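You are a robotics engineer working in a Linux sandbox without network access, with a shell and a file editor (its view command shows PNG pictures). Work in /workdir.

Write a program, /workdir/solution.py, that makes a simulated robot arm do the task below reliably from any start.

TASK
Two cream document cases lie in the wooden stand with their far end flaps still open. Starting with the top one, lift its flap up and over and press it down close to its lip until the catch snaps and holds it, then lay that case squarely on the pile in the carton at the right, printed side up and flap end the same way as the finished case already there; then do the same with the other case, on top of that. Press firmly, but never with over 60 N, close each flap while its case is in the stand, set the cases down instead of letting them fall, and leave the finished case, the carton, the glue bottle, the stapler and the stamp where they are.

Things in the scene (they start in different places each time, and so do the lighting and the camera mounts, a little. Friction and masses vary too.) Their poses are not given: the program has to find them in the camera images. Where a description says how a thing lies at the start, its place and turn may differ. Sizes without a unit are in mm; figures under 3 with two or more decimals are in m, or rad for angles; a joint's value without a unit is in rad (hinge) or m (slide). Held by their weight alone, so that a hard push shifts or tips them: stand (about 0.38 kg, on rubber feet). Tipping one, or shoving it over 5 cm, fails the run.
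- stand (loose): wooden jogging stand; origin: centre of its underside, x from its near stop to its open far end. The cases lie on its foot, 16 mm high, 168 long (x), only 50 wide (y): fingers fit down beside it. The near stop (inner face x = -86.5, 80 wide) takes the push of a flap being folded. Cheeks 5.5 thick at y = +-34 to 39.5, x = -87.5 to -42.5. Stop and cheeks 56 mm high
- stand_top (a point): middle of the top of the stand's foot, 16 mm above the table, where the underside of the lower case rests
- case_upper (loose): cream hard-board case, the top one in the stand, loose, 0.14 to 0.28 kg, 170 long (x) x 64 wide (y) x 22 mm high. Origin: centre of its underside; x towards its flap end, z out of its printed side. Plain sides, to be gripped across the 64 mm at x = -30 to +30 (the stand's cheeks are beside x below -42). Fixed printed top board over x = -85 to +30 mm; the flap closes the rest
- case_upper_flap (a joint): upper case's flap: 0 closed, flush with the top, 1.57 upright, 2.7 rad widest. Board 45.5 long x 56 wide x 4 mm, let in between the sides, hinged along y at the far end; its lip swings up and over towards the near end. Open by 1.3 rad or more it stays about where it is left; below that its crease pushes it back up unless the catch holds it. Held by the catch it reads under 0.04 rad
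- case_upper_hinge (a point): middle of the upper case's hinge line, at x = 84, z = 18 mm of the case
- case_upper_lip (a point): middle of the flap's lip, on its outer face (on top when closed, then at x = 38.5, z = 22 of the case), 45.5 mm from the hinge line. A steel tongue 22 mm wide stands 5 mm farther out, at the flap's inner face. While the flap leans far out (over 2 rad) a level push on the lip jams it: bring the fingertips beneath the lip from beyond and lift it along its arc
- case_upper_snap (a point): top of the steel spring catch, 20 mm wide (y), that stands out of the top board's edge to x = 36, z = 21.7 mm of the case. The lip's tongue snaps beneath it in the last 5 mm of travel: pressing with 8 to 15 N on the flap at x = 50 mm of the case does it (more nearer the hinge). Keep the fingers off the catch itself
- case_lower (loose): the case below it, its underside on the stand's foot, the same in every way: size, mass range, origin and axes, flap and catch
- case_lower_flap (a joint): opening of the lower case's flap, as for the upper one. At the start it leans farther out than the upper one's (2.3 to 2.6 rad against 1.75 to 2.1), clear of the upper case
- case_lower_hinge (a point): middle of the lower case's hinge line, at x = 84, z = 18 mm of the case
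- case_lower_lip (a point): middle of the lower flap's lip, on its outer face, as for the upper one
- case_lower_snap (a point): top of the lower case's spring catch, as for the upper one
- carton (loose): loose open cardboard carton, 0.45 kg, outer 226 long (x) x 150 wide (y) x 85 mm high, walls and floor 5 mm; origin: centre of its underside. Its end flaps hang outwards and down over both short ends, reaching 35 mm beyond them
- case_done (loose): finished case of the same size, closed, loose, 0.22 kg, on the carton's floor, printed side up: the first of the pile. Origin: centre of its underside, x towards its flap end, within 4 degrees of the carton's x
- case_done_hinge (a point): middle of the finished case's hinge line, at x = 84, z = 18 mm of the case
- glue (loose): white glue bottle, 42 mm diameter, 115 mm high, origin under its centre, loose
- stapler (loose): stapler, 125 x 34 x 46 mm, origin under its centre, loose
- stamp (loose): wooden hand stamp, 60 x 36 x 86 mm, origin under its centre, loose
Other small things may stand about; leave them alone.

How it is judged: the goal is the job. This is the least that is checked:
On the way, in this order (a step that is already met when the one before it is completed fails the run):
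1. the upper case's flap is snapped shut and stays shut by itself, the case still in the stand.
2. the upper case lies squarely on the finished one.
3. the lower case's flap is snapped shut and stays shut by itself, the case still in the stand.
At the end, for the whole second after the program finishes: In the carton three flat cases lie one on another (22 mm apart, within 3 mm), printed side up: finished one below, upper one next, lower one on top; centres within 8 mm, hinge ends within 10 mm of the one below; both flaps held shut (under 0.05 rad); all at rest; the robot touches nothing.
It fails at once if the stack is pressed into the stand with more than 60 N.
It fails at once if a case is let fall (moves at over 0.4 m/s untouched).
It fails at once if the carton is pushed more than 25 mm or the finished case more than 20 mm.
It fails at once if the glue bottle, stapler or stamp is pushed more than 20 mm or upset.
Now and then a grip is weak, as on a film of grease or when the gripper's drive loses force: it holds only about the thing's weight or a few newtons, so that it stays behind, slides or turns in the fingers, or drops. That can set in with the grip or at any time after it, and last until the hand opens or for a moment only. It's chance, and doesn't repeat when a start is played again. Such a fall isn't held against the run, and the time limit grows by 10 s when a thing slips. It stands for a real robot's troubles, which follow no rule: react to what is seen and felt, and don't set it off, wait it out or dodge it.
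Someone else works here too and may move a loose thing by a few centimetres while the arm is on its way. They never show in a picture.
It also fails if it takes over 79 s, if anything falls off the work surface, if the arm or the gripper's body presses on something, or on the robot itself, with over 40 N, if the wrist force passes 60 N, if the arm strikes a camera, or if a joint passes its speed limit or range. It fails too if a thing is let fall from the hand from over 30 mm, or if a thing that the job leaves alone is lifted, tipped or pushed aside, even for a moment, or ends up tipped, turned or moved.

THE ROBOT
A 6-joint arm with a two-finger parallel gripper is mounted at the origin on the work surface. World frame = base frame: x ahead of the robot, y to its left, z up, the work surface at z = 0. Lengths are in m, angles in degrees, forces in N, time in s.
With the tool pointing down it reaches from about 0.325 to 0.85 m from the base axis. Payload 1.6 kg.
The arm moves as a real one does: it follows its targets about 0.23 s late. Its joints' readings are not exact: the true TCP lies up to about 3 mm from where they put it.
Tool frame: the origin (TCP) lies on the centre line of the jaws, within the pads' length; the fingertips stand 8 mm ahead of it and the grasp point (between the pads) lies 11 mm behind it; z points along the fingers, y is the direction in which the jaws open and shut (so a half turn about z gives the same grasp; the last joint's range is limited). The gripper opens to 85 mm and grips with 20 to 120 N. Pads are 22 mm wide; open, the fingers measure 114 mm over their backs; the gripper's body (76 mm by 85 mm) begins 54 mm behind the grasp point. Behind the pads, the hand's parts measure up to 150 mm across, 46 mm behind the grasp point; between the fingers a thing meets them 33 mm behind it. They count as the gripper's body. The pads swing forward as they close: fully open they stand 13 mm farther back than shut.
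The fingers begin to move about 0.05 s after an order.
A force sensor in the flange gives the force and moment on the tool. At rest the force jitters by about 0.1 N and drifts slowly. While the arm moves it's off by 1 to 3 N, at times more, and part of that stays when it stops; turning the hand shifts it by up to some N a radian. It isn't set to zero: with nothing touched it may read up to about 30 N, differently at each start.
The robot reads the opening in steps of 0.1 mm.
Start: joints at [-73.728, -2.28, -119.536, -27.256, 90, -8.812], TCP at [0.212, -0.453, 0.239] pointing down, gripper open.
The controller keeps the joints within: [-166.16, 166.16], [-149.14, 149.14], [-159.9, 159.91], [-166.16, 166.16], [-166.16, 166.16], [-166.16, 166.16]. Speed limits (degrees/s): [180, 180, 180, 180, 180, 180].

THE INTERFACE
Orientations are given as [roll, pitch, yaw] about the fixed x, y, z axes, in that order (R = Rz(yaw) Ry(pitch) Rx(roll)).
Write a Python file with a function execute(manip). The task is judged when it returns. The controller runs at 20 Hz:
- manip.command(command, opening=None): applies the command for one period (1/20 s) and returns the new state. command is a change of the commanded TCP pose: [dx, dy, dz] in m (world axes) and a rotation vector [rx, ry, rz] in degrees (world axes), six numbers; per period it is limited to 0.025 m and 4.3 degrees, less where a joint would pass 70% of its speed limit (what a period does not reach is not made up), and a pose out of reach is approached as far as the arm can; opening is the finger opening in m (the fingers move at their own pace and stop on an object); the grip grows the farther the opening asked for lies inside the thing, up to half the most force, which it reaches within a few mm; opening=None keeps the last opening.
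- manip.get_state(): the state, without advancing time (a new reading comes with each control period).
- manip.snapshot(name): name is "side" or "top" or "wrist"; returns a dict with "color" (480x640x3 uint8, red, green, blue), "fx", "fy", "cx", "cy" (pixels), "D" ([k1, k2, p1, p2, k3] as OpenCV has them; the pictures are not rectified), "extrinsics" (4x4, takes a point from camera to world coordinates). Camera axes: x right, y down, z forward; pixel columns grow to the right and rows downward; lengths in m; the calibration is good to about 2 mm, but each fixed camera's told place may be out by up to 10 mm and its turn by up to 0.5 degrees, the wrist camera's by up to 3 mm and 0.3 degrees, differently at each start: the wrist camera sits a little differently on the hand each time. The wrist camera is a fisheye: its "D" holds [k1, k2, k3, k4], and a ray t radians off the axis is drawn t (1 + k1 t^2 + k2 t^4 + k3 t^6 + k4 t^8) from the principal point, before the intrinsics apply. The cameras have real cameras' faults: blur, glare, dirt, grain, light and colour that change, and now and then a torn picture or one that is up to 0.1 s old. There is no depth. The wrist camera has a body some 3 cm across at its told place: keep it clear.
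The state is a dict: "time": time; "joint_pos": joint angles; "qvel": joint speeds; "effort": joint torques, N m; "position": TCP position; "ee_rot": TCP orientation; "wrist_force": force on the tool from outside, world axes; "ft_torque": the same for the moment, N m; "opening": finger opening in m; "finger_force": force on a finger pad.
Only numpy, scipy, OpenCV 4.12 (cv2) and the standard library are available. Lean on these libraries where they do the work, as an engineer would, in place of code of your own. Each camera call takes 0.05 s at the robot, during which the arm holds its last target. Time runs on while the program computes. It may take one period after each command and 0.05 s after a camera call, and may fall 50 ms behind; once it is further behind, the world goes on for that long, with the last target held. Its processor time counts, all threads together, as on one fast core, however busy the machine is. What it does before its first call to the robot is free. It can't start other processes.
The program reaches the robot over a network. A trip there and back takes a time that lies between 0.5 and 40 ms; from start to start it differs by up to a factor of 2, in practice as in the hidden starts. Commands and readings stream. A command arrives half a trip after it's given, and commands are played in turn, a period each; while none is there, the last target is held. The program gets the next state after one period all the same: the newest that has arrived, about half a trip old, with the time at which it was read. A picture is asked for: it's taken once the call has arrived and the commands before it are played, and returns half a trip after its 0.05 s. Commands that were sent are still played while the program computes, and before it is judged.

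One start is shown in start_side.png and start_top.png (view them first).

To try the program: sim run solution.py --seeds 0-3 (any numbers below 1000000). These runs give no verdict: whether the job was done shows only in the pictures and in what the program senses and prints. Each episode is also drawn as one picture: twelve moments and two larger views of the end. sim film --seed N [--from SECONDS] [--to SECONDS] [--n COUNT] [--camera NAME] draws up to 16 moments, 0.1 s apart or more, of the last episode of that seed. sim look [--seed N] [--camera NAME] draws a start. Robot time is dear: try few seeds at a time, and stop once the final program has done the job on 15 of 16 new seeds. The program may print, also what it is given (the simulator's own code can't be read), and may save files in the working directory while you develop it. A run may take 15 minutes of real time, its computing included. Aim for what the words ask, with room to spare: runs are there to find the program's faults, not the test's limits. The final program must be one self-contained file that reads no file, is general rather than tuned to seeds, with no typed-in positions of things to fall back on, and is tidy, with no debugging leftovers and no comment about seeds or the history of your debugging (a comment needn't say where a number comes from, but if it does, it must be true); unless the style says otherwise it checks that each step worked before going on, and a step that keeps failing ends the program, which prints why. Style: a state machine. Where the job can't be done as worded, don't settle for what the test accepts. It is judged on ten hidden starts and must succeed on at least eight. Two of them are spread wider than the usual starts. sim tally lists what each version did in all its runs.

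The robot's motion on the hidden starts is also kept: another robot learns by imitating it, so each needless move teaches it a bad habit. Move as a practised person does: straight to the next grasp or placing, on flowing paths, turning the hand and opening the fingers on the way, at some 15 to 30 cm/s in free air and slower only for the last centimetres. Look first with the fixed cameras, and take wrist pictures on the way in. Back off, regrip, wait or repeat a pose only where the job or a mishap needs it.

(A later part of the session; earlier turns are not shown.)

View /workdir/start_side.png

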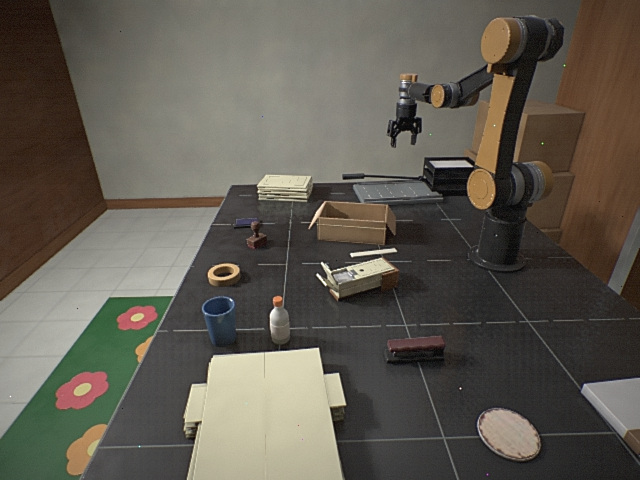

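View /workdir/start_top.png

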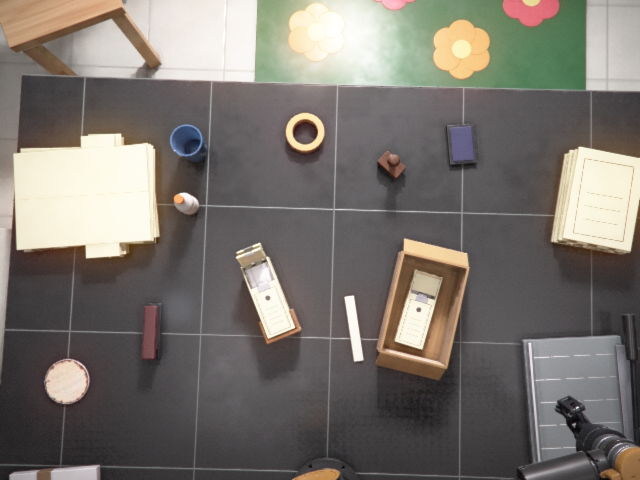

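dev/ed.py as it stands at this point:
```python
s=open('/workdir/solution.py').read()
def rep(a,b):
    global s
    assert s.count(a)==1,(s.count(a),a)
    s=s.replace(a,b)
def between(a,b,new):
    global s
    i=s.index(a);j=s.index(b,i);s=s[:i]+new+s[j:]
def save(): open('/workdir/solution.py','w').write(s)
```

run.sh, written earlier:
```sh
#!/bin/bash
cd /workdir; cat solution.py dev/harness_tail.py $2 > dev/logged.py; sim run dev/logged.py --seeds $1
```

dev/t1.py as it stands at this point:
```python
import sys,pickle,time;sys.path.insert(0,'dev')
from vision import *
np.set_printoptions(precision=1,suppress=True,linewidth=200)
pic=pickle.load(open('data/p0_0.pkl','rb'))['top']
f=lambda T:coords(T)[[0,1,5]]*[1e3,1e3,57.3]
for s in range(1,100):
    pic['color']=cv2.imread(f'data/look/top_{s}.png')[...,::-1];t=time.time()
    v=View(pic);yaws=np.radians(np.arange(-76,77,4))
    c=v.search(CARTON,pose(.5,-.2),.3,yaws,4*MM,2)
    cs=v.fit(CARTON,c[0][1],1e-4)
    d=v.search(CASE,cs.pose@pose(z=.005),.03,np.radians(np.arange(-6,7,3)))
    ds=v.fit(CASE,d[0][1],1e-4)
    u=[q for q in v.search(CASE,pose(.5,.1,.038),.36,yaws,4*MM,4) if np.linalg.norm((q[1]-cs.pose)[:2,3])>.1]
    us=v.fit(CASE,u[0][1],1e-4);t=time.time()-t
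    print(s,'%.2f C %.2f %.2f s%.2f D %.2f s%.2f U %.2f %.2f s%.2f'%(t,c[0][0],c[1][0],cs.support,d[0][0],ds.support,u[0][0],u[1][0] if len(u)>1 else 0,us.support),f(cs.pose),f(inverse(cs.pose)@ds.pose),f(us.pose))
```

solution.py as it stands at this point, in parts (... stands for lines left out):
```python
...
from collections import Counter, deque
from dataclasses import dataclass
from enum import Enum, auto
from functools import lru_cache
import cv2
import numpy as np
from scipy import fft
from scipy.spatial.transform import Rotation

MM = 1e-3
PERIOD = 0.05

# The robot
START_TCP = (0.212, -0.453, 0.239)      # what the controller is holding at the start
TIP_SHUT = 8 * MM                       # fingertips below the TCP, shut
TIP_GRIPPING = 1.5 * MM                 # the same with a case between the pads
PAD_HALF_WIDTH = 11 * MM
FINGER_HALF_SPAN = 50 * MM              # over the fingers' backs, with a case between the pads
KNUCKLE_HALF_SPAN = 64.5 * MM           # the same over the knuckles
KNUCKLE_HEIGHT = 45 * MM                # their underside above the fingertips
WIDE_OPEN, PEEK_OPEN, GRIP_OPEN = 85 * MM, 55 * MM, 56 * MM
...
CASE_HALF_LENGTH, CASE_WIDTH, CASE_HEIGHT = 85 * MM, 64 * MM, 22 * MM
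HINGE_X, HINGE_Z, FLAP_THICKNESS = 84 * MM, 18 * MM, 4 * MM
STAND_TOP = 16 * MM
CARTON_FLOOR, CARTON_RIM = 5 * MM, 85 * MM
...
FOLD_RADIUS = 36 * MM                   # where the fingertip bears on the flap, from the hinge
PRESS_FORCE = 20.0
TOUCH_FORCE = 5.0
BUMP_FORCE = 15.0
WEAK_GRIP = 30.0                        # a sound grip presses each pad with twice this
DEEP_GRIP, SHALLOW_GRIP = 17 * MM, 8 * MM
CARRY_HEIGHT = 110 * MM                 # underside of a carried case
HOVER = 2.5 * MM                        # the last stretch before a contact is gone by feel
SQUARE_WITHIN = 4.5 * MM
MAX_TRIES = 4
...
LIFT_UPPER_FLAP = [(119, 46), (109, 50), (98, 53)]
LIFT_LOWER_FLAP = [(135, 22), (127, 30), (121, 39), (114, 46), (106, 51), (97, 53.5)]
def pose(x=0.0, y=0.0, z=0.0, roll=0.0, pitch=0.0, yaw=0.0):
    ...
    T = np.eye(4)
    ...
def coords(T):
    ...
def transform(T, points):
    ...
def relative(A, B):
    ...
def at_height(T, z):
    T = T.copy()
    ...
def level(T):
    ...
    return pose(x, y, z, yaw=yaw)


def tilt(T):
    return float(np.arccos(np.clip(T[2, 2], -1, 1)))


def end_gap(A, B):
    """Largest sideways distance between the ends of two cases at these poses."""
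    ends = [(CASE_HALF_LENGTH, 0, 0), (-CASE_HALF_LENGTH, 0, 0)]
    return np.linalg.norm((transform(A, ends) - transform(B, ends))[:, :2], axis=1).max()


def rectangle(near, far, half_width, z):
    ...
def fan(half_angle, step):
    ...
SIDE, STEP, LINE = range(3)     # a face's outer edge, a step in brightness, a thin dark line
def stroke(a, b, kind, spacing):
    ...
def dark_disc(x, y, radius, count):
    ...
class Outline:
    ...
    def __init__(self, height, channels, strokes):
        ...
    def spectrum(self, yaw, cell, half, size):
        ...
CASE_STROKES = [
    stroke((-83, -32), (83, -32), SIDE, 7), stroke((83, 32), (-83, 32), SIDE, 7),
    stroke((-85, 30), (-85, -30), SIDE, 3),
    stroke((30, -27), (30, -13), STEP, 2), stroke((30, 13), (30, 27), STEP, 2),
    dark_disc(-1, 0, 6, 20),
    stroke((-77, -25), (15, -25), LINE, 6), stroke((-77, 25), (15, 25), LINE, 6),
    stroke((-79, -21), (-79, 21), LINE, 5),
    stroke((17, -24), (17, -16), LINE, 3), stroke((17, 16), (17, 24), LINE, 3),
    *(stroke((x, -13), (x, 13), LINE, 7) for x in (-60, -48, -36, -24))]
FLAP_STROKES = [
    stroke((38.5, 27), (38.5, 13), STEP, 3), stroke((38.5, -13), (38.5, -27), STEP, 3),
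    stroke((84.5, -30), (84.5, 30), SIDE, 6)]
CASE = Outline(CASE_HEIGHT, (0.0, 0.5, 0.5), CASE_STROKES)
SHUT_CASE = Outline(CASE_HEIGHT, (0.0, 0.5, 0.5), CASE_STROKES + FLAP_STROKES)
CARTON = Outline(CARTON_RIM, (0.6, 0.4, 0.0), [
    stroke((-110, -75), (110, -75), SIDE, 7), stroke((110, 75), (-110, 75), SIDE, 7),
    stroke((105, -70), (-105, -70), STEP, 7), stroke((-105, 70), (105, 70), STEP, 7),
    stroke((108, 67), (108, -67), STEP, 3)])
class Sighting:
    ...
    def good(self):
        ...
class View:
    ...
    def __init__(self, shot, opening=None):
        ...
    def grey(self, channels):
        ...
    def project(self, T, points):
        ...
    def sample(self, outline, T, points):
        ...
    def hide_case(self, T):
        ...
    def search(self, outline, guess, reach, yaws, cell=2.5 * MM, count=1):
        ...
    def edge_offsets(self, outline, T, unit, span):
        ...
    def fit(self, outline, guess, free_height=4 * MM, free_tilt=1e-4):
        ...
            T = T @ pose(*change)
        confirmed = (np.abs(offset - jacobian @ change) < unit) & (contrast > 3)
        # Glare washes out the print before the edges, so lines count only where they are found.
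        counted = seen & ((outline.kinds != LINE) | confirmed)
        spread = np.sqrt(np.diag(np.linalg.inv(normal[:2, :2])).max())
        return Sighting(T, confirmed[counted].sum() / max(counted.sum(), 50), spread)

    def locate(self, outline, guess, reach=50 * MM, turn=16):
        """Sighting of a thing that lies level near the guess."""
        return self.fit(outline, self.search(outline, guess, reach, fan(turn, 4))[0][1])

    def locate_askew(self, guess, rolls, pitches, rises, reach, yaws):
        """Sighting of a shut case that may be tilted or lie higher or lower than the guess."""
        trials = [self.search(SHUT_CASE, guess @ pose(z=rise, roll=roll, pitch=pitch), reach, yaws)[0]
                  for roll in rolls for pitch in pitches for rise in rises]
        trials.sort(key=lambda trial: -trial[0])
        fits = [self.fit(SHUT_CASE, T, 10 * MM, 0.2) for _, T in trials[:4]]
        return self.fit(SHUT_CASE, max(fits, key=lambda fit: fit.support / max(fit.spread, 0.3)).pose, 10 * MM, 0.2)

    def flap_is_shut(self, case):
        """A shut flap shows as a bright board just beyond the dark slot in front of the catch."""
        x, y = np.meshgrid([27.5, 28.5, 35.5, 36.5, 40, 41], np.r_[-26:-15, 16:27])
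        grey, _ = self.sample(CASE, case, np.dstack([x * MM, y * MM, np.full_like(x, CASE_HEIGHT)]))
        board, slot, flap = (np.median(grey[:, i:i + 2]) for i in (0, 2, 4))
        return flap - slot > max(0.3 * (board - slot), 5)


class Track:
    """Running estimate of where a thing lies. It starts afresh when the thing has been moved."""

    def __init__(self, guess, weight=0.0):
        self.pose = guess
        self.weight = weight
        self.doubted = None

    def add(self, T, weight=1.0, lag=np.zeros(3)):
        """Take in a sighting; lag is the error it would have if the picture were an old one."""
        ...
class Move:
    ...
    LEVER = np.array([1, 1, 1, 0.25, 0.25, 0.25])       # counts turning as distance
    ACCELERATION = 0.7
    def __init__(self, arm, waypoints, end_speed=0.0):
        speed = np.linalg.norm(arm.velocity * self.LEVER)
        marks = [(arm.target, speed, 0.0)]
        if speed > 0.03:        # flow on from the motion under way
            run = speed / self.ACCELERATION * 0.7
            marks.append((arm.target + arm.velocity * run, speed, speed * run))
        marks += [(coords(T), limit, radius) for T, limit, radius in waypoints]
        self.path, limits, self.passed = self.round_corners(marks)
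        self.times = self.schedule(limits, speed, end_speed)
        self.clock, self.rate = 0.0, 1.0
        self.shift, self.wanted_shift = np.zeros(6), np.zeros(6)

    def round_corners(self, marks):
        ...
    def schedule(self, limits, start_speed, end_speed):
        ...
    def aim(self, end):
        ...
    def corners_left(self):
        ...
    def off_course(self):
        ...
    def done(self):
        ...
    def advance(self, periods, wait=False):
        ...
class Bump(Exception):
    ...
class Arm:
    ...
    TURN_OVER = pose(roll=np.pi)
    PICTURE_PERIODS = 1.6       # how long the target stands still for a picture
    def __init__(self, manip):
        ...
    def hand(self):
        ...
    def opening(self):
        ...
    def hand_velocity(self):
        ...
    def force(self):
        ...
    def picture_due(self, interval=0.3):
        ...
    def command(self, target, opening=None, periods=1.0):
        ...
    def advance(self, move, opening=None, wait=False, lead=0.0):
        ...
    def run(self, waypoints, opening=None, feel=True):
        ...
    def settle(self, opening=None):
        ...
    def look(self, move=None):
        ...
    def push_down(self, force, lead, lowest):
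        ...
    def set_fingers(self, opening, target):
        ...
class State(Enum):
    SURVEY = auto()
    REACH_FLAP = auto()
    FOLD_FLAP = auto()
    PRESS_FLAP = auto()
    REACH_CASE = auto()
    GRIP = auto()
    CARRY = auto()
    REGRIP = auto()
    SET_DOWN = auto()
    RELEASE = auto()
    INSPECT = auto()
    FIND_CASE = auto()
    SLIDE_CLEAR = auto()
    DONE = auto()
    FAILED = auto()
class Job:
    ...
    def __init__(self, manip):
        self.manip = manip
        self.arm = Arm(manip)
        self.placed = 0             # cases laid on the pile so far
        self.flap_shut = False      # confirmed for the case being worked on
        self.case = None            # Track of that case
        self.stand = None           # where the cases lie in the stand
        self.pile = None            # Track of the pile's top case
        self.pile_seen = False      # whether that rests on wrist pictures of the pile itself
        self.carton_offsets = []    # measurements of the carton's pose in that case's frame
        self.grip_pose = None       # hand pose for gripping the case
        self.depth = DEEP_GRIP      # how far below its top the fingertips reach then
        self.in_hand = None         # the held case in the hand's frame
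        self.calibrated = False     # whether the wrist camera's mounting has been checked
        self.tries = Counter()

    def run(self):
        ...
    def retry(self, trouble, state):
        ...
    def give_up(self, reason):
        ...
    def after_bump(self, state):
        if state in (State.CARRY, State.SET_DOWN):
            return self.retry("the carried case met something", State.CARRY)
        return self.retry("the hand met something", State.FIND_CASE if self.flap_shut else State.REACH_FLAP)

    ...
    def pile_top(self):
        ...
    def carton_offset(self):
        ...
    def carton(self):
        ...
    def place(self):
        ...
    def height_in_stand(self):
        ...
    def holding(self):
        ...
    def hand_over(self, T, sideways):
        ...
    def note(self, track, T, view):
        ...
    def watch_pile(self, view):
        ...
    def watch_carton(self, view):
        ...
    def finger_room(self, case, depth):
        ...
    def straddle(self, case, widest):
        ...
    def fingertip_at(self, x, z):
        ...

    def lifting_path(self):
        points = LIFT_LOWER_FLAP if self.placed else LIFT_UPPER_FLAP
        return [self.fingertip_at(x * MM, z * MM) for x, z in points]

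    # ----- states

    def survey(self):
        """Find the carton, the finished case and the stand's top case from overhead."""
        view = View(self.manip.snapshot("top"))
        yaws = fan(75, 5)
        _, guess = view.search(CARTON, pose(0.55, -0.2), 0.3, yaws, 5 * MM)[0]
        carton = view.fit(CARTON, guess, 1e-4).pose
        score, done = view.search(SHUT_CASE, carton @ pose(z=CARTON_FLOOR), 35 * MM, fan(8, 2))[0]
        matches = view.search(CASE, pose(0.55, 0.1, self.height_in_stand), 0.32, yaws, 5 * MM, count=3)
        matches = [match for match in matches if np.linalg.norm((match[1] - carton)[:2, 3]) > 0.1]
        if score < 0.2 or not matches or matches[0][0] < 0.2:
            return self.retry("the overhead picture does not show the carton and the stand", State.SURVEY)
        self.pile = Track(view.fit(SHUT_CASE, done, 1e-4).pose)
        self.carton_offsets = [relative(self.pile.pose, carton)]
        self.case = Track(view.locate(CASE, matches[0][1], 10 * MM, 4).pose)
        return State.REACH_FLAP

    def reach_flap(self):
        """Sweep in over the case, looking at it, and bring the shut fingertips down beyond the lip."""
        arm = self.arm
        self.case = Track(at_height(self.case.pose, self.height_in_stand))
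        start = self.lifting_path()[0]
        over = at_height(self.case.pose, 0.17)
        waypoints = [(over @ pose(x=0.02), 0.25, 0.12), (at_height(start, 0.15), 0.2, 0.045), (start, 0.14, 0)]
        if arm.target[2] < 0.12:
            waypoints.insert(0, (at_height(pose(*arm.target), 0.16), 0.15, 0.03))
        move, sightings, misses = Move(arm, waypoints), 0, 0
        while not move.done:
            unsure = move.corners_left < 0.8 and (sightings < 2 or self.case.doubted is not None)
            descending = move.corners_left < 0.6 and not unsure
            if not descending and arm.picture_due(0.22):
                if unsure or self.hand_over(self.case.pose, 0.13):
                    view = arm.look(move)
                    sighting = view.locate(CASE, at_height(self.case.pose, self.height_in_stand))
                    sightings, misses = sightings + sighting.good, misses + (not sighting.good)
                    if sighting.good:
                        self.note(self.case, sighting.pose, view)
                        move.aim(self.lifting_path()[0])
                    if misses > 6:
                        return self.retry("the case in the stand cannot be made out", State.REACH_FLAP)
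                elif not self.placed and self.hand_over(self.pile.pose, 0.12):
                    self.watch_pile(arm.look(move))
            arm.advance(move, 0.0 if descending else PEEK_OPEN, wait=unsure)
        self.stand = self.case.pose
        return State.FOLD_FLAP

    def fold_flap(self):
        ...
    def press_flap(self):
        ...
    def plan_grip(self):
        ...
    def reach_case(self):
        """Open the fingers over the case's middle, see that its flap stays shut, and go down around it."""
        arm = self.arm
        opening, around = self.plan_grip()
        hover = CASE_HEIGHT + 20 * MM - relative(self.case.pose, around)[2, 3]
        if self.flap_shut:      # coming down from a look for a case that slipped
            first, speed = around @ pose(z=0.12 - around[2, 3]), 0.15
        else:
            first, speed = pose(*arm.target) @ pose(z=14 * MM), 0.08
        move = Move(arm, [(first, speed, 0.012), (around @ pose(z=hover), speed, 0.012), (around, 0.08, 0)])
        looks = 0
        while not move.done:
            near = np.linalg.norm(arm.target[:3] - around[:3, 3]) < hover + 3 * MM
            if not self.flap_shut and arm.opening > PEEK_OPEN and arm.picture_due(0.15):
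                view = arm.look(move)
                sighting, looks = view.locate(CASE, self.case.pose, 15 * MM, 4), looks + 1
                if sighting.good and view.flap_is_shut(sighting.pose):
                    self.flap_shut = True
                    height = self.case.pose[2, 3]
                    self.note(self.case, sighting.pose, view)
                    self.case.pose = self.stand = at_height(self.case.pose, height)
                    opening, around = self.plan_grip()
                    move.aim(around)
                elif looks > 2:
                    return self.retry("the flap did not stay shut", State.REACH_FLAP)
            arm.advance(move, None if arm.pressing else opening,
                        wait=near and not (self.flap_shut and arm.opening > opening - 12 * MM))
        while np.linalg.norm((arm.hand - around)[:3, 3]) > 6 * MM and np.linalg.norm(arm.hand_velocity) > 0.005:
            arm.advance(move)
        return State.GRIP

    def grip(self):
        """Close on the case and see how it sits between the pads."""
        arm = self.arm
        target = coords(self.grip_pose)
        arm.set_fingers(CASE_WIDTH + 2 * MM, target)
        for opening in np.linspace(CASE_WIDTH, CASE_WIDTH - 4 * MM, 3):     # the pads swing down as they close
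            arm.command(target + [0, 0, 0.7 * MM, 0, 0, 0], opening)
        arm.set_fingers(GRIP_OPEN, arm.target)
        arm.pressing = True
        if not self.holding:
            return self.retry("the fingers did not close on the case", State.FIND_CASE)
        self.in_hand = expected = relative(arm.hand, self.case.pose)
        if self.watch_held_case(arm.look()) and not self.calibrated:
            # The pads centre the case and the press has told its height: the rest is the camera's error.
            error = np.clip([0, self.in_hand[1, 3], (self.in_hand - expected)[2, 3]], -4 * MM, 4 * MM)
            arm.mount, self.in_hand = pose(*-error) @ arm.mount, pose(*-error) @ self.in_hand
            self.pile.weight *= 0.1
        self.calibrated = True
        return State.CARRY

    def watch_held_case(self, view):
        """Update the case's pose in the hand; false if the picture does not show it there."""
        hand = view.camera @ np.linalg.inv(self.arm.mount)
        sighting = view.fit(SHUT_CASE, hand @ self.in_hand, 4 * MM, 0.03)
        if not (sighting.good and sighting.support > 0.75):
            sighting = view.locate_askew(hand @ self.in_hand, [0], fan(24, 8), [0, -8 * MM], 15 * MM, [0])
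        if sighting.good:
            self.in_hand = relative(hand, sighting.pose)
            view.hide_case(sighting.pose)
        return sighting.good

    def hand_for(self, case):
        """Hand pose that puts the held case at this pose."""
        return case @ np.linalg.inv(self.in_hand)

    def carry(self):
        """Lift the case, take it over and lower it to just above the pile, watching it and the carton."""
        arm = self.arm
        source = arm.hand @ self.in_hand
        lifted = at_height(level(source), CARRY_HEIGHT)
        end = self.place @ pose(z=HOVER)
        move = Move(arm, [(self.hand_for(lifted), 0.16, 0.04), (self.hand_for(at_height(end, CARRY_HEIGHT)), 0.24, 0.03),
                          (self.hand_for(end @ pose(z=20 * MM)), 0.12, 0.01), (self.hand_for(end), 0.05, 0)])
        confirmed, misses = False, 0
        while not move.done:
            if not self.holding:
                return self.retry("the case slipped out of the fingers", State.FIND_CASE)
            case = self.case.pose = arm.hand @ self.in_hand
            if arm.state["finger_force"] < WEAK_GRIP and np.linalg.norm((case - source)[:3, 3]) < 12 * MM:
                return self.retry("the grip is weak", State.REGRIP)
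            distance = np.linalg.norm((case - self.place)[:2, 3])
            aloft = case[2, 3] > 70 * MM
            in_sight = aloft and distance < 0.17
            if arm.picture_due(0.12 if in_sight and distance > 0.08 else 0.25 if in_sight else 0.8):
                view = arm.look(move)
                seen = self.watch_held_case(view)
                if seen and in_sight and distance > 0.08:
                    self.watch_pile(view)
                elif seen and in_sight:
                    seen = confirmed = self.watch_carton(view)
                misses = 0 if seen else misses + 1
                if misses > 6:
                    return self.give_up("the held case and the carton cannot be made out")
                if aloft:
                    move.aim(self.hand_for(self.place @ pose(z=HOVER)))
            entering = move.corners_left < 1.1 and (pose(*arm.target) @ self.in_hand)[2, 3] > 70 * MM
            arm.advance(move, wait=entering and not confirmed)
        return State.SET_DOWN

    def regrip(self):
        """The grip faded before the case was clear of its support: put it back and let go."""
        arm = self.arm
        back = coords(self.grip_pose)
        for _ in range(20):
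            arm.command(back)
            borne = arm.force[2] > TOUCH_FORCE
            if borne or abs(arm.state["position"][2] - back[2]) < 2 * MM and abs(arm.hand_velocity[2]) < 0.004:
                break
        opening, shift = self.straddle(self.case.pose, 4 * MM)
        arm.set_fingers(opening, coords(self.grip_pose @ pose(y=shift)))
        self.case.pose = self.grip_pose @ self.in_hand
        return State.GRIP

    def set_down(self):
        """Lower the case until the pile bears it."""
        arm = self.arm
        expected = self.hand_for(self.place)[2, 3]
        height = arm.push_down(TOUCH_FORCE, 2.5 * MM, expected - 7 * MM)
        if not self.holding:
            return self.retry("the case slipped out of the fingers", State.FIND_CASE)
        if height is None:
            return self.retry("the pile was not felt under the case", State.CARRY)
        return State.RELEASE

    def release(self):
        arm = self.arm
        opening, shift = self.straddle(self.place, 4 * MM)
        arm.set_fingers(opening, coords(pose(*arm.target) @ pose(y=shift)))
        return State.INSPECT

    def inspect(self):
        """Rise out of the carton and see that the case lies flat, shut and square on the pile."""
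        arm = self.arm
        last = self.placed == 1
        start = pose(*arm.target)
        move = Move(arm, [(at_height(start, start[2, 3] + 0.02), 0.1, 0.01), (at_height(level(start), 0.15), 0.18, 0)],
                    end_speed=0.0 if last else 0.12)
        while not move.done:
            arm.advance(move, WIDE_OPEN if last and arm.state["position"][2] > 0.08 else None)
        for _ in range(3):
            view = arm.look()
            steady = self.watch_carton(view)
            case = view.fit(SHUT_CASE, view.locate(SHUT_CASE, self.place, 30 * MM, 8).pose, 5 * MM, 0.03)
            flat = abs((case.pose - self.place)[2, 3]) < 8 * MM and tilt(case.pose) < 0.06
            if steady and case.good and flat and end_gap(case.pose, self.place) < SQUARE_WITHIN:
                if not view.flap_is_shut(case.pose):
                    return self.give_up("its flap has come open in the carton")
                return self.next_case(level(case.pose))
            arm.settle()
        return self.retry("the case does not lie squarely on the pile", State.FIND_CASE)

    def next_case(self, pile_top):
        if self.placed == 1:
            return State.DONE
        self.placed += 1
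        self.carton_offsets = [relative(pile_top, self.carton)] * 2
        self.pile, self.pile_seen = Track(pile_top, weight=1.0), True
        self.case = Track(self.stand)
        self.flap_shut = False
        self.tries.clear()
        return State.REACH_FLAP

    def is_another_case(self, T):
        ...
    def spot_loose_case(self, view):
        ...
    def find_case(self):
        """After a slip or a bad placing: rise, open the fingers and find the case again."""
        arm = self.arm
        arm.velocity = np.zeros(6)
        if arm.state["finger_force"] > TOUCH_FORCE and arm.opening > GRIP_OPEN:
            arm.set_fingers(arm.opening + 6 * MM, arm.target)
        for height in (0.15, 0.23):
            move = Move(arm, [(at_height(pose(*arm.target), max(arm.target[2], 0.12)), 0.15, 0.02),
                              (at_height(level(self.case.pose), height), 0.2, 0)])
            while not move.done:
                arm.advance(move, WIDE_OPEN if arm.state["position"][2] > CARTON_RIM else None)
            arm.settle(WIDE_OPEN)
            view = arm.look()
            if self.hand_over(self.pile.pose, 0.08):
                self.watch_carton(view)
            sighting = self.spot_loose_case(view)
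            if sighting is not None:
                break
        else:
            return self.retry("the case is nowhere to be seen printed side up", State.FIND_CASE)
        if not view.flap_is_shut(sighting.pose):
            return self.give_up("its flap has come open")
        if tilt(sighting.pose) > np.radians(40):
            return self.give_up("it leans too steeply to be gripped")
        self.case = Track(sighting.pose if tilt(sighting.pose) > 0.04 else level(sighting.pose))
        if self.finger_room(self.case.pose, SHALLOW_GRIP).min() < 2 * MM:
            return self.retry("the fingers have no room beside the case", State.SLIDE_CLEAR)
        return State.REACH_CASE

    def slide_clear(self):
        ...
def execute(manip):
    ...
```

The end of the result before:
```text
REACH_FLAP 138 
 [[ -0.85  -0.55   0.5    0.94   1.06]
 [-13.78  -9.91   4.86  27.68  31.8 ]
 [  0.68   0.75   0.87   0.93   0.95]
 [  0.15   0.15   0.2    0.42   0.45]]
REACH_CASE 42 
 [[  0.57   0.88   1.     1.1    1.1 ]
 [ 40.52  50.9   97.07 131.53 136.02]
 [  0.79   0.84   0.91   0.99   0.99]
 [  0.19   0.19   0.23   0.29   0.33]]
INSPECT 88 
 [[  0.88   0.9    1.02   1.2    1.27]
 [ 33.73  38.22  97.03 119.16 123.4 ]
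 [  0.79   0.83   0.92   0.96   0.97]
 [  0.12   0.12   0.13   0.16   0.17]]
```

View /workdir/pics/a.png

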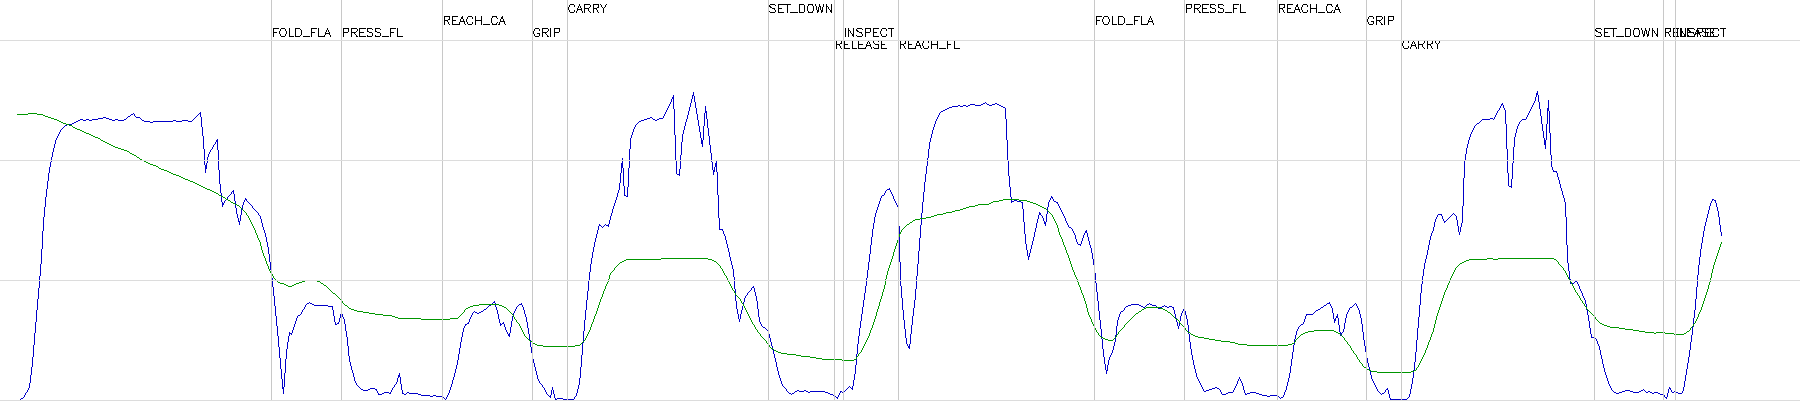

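```bash
cd /workdir; cat > dev/t8.py <<'E'
import sys,pickle,glob;sys.path.insert(0,'.')
from solution import *
np.set_printoptions(precision=2,suppress=True,linewidth=200)
R={}
for fn in sorted(glob.glob('data/r_*.pkl'))[1:]:
    L=pickle.load(open(fn,'rb'))
    for i,nm,T,su,sp in L['ev']:
        p=L['pics'][i]
        if nm=='carton' or su<.6 or sp>.5 or p['st'] not in('REACH_FLAP','REACH_CASE','INSPECT') or (p['st']=='REACH_FLAP' and nm!='case'):continue
        v=View(p)
        if abs(relative(T,v.camera)[1,3])>.04: continue
        def G(xs,ys,ch=CASE.channels):
            x,y=np.meshgrid(xs,np.r_[ys,-np.array(ys)]);px=v.project(T,np.dstack([x*MM,y*MM,np.full_like(x,22.)*MM]))
            return np.median(cv2.remap(v.grey(ch),px,None,1))
        ys=np.arange(16,27.);b=G([27.5,28.5],ys);s=G([35.5,36.5],ys);f=G([40,41.],ys)
        e=G(np.arange(41,70.),[25.5,26,26.5]);s2=G(np.arange(33,37.),[25.5,26,26.5])
        Y=(.5,.5,-1.);yb=G(np.arange(19,29.),ys,Y);yf=G(np.arange(42,70.),np.arange(2,24.),Y)
        R.setdefault(p['st']=='REACH_FLAP',[]).append(((f-s)/max(b-s,1),f-s,(e-s2)/max(b-s2,1),e-s2,yf/max(yb,1),yf,yb))
for k,v in R.items(): print('open' if k else 'shut',len(v),'\n',np.percentile(v,[0,2,50,98,100],axis=0).T)
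E
python3 dev/t8.py
```

```text
open 76 
 [[ -0.54  -0.34   0.66   1.01   1.06]
 [ -6.21  -5.75  11.42  29.72  31.8 ]
 [ -0.81  -0.61   0.01   0.38   0.71]
 [-36.44 -30.04   0.58  24.57  33.22]
 [ -1.57  -0.36   0.05   0.68   0.76]
 [ -3.53  -2.86   0.33  10.08  10.67]
 [  0.     0.    11.66  27.89  28.79]]
shut 130 
 [[  0.57   0.89   1.02   1.16   1.27]
 [ 33.73  39.71  97.03 124.43 136.02]
 [  0.38   0.4    1.02   1.23   1.3 ]
 [ 27.43  30.19  85.54 123.7  130.27]
 [  0.38   0.49   0.93   1.24   1.32]
 [  1.     2.    13.53  26.72  32.95]
 [  1.     3.85  15.73  26.12  33.46]]
```

```bash
cd /workdir; python3 - <<'E'
import sys;sys.path.insert(0,'dev')
from ed import *
between("    def flap_is_shut","class Track",'''    def flap_is_shut(self, case):
        """A shut flap is bright right behind the dark slot at the catch, and out to the case's sides."""
        def brightness(xs, ys):
            x, y = np.meshgrid(xs, np.r_[ys, -np.array(ys)])
            return np.median(self.sample(CASE, case, np.dstack([x * MM, y * MM, np.full_like(x, CASE_HEIGHT)]))[0])

        beside_catch = np.arange(16.0, 27)
        board, slot, lip = (brightness([x, x + 1], beside_catch) for x in (27.5, 35.5, 40.0))
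        margins = brightness(np.arange(41.0, 70), [25.5, 26, 26.5])
        return min(lip, margins) - slot > max(0.3 * (board - slot), 15)


''')
rep("reach=50 * MM, turn=16","reach=70 * MM, turn=20")
rep("TIP_SHUT = 8 * MM ","INNER_REACH = 0.34                      # paths keep this far from the base axis\nWORK_CENTRE, WORK_REACH = 0.55, 0.45    # the square ahead of the robot that is searched for the things\nTIP_SHUT = 8 * MM ")
rep("view.search(CARTON, pose(0.55, -0.2), 0.3, yaws, 5 * MM)[0]","view.search(CARTON, pose(WORK_CENTRE), WORK_REACH, yaws, 5 * MM)[0]")
rep("view.search(CASE, pose(0.55, 0.1, self.height_in_stand), 0.32, yaws, 5 * MM, count=3)","view.search(CASE, pose(WORK_CENTRE, 0, self.height_in_stand), WORK_REACH, yaws, 5 * MM, count=3)")
rep("""        self.times = self.schedule(""","""        radii = np.linalg.norm(self.path[:, :2], axis=1)
        self.path[:, :2] *= np.maximum(1, min(INNER_REACH, radii[0], radii[-1]) / radii)[:, None]
        self.times = self.schedule(""")
rep("""            arm.advance(move, 0.0 if descending else PEEK_OPEN, wait=unsure)
""","""            aloft = arm.state["position"][2] > 0.1
            arm.advance(move, 0.0 if descending else PEEK_OPEN if aloft else None, wait=unsure)
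""")
rep("view.locate(CASE, self.case.pose, 15 * MM, 4), looks + 1","view.locate(CASE, self.case.pose, 40 * MM, 12), looks + 1")
rep("        self.calibrated = False ","        self.lifted_from = None     # hand pose at which it was picked up, while it can still be put back\n        self.calibrated = False ")
rep("""        self.calibrated = True
""","""        self.calibrated = True
        self.lifted_from = arm.target
""")
between("    def watch_held_case","    def hand_for",'''    def watch_held_case(self, view):
        """Update the case's pose in the hand, and blank it out of the view; false if it cannot be made out."""
        hand = view.camera @ np.linalg.inv(self.arm.mount)
        sighting = view.fit(SHUT_CASE, hand @ self.in_hand, 4 * MM, 0.03)
        if not sighting.good or sighting.support < 0.7:
            slipped = view.locate_askew(hand @ self.in_hand, [0], fan(24, 8), [0, -8 * MM], 15 * MM, [0])
            sighting = max(sighting, slipped, key=lambda candidate: candidate.support)
        if sighting.good:
            self.in_hand = level_if_nearly(relative(hand, sighting.pose))
        view.hide_case(hand @ self.in_hand)
        return sighting.good

''')
rep("def end_gap(",'''def level_if_nearly(T):
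    """Drop a tilt that is too small to be told from the camera's noise."""
    return level(T) if tilt(T) < 0.03 else T


def end_gap(''')
rep("Track(sighting.pose if tilt(sighting.pose) > 0.04 else level(sighting.pose))","Track(level_if_nearly(sighting.pose))")
between("    def carry(self):","    def release(self):",'''    def carry(self):
        """Lift the case, take it over and lower it to just above the pile, watching it and the carton."""
        arm = self.arm
        lifted = at_height(level(arm.hand @ self.in_hand), CARRY_HEIGHT)
        end = self.place @ pose(z=HOVER)
        move = Move(arm, [(self.hand_for(case), speed, radius) for case, speed, radius in (
            (lifted, 0.16, 0.04), (at_height(end, CARRY_HEIGHT), 0.24, 0.03),
            (end @ pose(z=0.02), 0.12, 0.01), (end, 0.05, 0))])
        confirmed, faded, misses = False, False, 0
        while not move.done:
            if not self.holding:
                return self.retry("the case slipped out of the fingers", State.FIND_CASE)
            if self.lifted_from is not None and arm.state["position"][2] > self.lifted_from[2] + 12 * MM:
                self.lifted_from = None
            faded |= arm.state["finger_force"] < WEAK_GRIP
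            if faded and self.lifted_from is not None:
                return self.retry("the grip is weak", State.REGRIP)
            case = self.case.pose = arm.hand @ self.in_hand
            distance = np.linalg.norm((case - self.place)[:2, 3])
            aloft = case[2, 3] > 70 * MM
            in_sight = aloft and distance < 0.17
            pile_shows = in_sight and distance > 0.08
            if arm.picture_due(0.12 if pile_shows else 0.25 if in_sight or faded else 0.8):
                view = arm.look(move)
                self.watch_held_case(view)
                if pile_shows:
                    self.watch_pile(view)
                elif in_sight:
                    confirmed = self.watch_carton(view)
                    misses = 0 if confirmed else misses + 1
                    confirmed |= misses > 3 and self.pile_seen
                    if misses > 8 and not confirmed:
                        return self.give_up("neither the pile nor the carton can be made out")
                if aloft or move.corners_left < 1:
                    move.aim(self.hand_for(self.place @ pose(z=HOVER)))
                faded = False
            arm.advance(move, wait=aloft and move.corners_left < 1.1 and not confirmed)
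        return State.SET_DOWN

    def regrip(self):
        """The grip faded before the case was clear of its support: put it back and let go."""
        arm = self.arm
        arm.command(self.lifted_from)
        arm.settle()
        opening, shift = self.straddle(self.case.pose, 4 * MM)
        arm.set_fingers(opening, coords(self.grip_pose @ pose(y=shift)))
        self.case.pose = self.grip_pose @ self.in_hand
        return State.GRIP

    def set_down(self):
        """Lower the case until the pile bears it."""
        arm = self.arm
        touched = arm.push_down(TOUCH_FORCE, HOVER, self.hand_for(self.place)[2, 3] - 7 * MM)
        if not self.holding:
            return self.retry("the case slipped out of the fingers", State.FIND_CASE)
        if touched is None:     # in a weak grip the case may have come to rest and slid up the pads
            self.watch_held_case(arm.look())
            if abs((arm.hand @ self.in_hand - self.place)[2, 3]) > 4 * MM:
                return self.retry("the pile was not felt under the case", State.CARRY)
        return State.RELEASE

''')
between("    def inspect(self):","    def next_case",'''    def lies_square(self, sighting):
        flat = abs((sighting.pose - self.place)[2, 3]) < 8 * MM and tilt(sighting.pose) < 0.06
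        return sighting.good and flat and end_gap(sighting.pose, self.place) < SQUARE_WITHIN

    def inspect(self):
        """Rise out of the carton and see that the case lies flat, shut and square on the pile."""
        arm = self.arm
        start = pose(*arm.target)
        onward = 0.0 if self.placed else 0.15
        move = Move(arm, [(at_height(start, start[2, 3] + 0.02), 0.1, 0.01), (at_height(level(start), 0.15), 0.18, 0)],
                    end_speed=onward)
        while not move.done:
            arm.advance(move)
        arm.velocity = np.array([0, 0, onward, 0, 0, 0])
        for _ in range(3):
            view = arm.look()
            self.watch_carton(view)
            case = view.fit(SHUT_CASE, view.locate(SHUT_CASE, self.place, 30 * MM, 8).pose, 5 * MM, 0.03)
            if self.pile.doubted is None and self.lies_square(case) and view.flap_is_shut(case.pose):
                return self.next_case(level(case.pose))
            arm.settle()
        return self.retry("the case does not lie squarely on the pile", State.FIND_CASE)

''')
rep("""        if self.placed == 1:
            return State.DONE""","""        if self.placed == 1:
            self.arm.settle()
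            return State.DONE""")
rep("""            return self.give_up("its flap has come open")
""","""            return self.retry("the case's flap looks open", State.FIND_CASE)
        if self.lies_square(sighting):
            return self.next_case(level(sighting.pose))
""")
rep("""        if state in (State.CARRY, State.SET_DOWN):
""","""        if state is State.CARRY:
            self.lifted_from = None
""")
save()
E
cat > dev/t9.py <<'E'
import sys,pickle,time;sys.path.insert(0,'.')
from solution import *
cv2.setNumThreads(1)
pic=pickle.load(open('data/p0_0.pkl','rb'))['top']
class M:
    def snapshot(s,n):return pic
import importlib.util
sp=importlib.util.spec_from_file_location('v','dev/vision.py');V=importlib.util.module_from_spec(sp);sys.modules['v']=V;sp.loader.exec_module(V)
sc=[];_s=View.search
def s2(self,*a,**k):
    r=_s(self,*a,**k);sc.append([round(q[0],2) for q in r]);return r
View.search=s2
rows=[]
for s in range(1,100):
    pic['color']=np.ascontiguousarray(cv2.imread(f'data/look/top_{s}.png')[...,::-1]);sc.clear()
    j=Job.__new__(Job);j.manip=M();j.placed=0;t=time.time();j.survey();t=time.time()-t
    u=coords(j.case.pose);o=coords(j.carton_offset)
    rows.append((sc[0][0],sc[1][0],sc[2][1],sc[2][2],u[0],u[1],o[0],o[1],t))
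    if not(.35<u[0]<.63 and -.08<u[1]<.28 and abs(o[0])<.016 and abs(o[1])<.012): print(s,sc,u,o)
np.set_printoptions(precision=3,suppress=True);print(np.percentile(rows,[0,3,50,97,100],axis=0))
E
python3 dev/t9.py
```

```text
[[ 0.08   0.41   0.37   0.12   0.38  -0.058 -0.014 -0.01   0.082]
 [ 0.129  0.469  0.38   0.14   0.402 -0.015 -0.012 -0.009  0.094]
 [ 0.21   0.52   0.45   0.19   0.5    0.104 -0.001  0.002  0.107]
 [ 0.311  0.54   0.5    0.25   0.596  0.246  0.012  0.009  0.129]
 [ 0.34   0.55   0.51   0.27   0.606  0.266  0.012  0.011  0.237]]
```

```bash
cd /workdir; python3 - <<'E'
import sys;sys.path.insert(0,'dev')
from ed import *
between("    def survey(self):","    def reach_flap",'''    def survey(self):
        """Find the two cases that show from overhead; the finished one is that with a carton around it."""
        view = View(self.manip.snapshot("top"))
        matches = view.search(CASE, pose(WORK_CENTRE, 0, STAND_TOP), WORK_REACH, fan(75, 5), 5 * MM, count=2)
        if min(score for score, _ in matches) < 0.25:
            return self.retry("the overhead picture does not show two cases", State.SURVEY)
        cases = [T for _, T in matches]
        rims = [view.search(CARTON, at_height(T, 0), 25 * MM, fan(8, 2))[0] for T in cases]
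        done = int(rims[1][0] > rims[0][0])
        self.pile = Track(view.locate(SHUT_CASE, at_height(cases[done], CARTON_FLOOR), 15 * MM, 4).pose)
        self.carton_offsets = [relative(self.pile.pose, view.fit(CARTON, rims[done][1], 1e-4).pose)]
        self.case = Track(view.locate(CASE, at_height(cases[1 - done], self.height_in_stand), 15 * MM, 4).pose)
        return State.REACH_FLAP

''')
save()
p='dev/t9.py';s=open(p).read()
s=s.replace("sc[0][0],sc[1][0],sc[2][1],sc[2][2]","sc[0][1],max(sc[1][0],sc[2][0]),min(sc[1][0],sc[2][0]),abs(sc[1][0]-sc[2][0])")
open(p,'w').write(s)
E
python3 dev/t9.py
cat > dev/nudge.py <<'E'
# emulate a moved thing: until the "move", pictures put things at a shifted place
_N={'off':np.array([0.028,-0.022,0])}
_snap=_M.snapshot
def _snap2(s,n):
    p=_snap(s,n);j=s.job
    if j is not None:
        h=j.arm.state['position']
        if s.st=='SURVEY': on=True
        elif s.st=='REACH_FLAP': on=j.placed==0 and relative(j.case.pose,pose(*h))[0,3]<0.03 and not _N.get('a');_N['a']=_N.get('a') or (not on and j.case.weight>0)
        elif s.st=='CARRY': on=np.linalg.norm(h[:2]-j.pile.pose[:2,3])>0.07 and not _N.get(j.placed);_N[j.placed]=not on
        else: on=False
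        if on:
            E=np.array(p['extrinsics']);E[:3,3]+=_N['off']*(1 if j.placed==0 else -.8);p=dict(p,extrinsics=E)
    return p
_M.snapshot=_snap2
E
dev/run.sh 107 dev/nudge.py
```

```text
[[ 0.37   0.14  -0.24   0.22   0.38  -0.058 -0.015 -0.011  0.043]
 [ 0.37   0.229 -0.24   0.299  0.402 -0.015 -0.012 -0.009  0.053]
 [ 0.45   0.36  -0.2    0.54   0.5    0.104 -0.001  0.001  0.064]
 [ 0.5    0.451  0.052  0.661  0.596  0.246  0.012  0.009  0.072]
 [ 0.51   0.51   0.13   0.71   0.606  0.266  0.013  0.01   0.131]]
seed 107: ran (29.23 s, 0.09 s of it while the program computed)
  peaks (forces smoothed over 0.04 s; joint_speed as a share of its limit): {'wrist_N': 24.66, 'joint_speed': 0.23}
  printed:
      jump t=3.6 REACH_FLAP w=0.4 -26.4 25.9 -3.1 0.0 0.0 0.1
      jump t=11.1 CARRY w=0.3 -29.2 14.1 -5.0 -0.0 -0.0 0.0
      direct 0   placed: vs pile 0.2 0.5 28.1 -0.0 -0.0 -0.2 | carton off 8.5 -3.4 0.8 -0.0 -0.0 -2.5 2
      jump t=23.6 CARRY w=1.0 -24.5 14.0 -1.4 -0.0 -0.0 -0.5
      jump t=24.1 CARRY w=0.2 23.3 -13.3 1.1 0.0 0.0 0.6
      direct 2 [ 0.5  1.8 -0.3]  placed: vs pile 1.1 0.9 22.6 -0.0 -0.0 -0.1 | carton off 9.0 -4.8 -27.8 0.0 0.0 -2.2 3
    Done: both cases are shut and lie squarely on the pile.
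    SURVEY@0.0 REACH_FLAP@0.0 FOLD_FLAP@4.4 PRESS_FLAP@5.6 REACH_CASE@7.2 GRIP@8.7 CARRY@9.2 SET_DOWN@12.1 RELEASE@13.3 INSPECT@13.5 REACH_FLAP@14.3 FOLD_FLAP@17.0 PRESS_FLAP@18.5 REACH_CASE@20.0 GRIP@21.6 CARRY@22.1 SET_DOWN@25.3 RELEASE@26.4 INSPECT@26.6
    log 223199273
      FOLD 2, PRES 23, carry-end 2 ff 64, SET 1/10, REL 2/13, INS 1/3, FOLD 3, PRES 25, carry-end 1 ff 64, SET 2/10, REL 2/12, INS 2/2 | mount [ 0.  -0.2 -0.2] | bad fits 4 / 59
seed 107 drawn, picture: /workdir/pics/film_28_107.png
1 run
```

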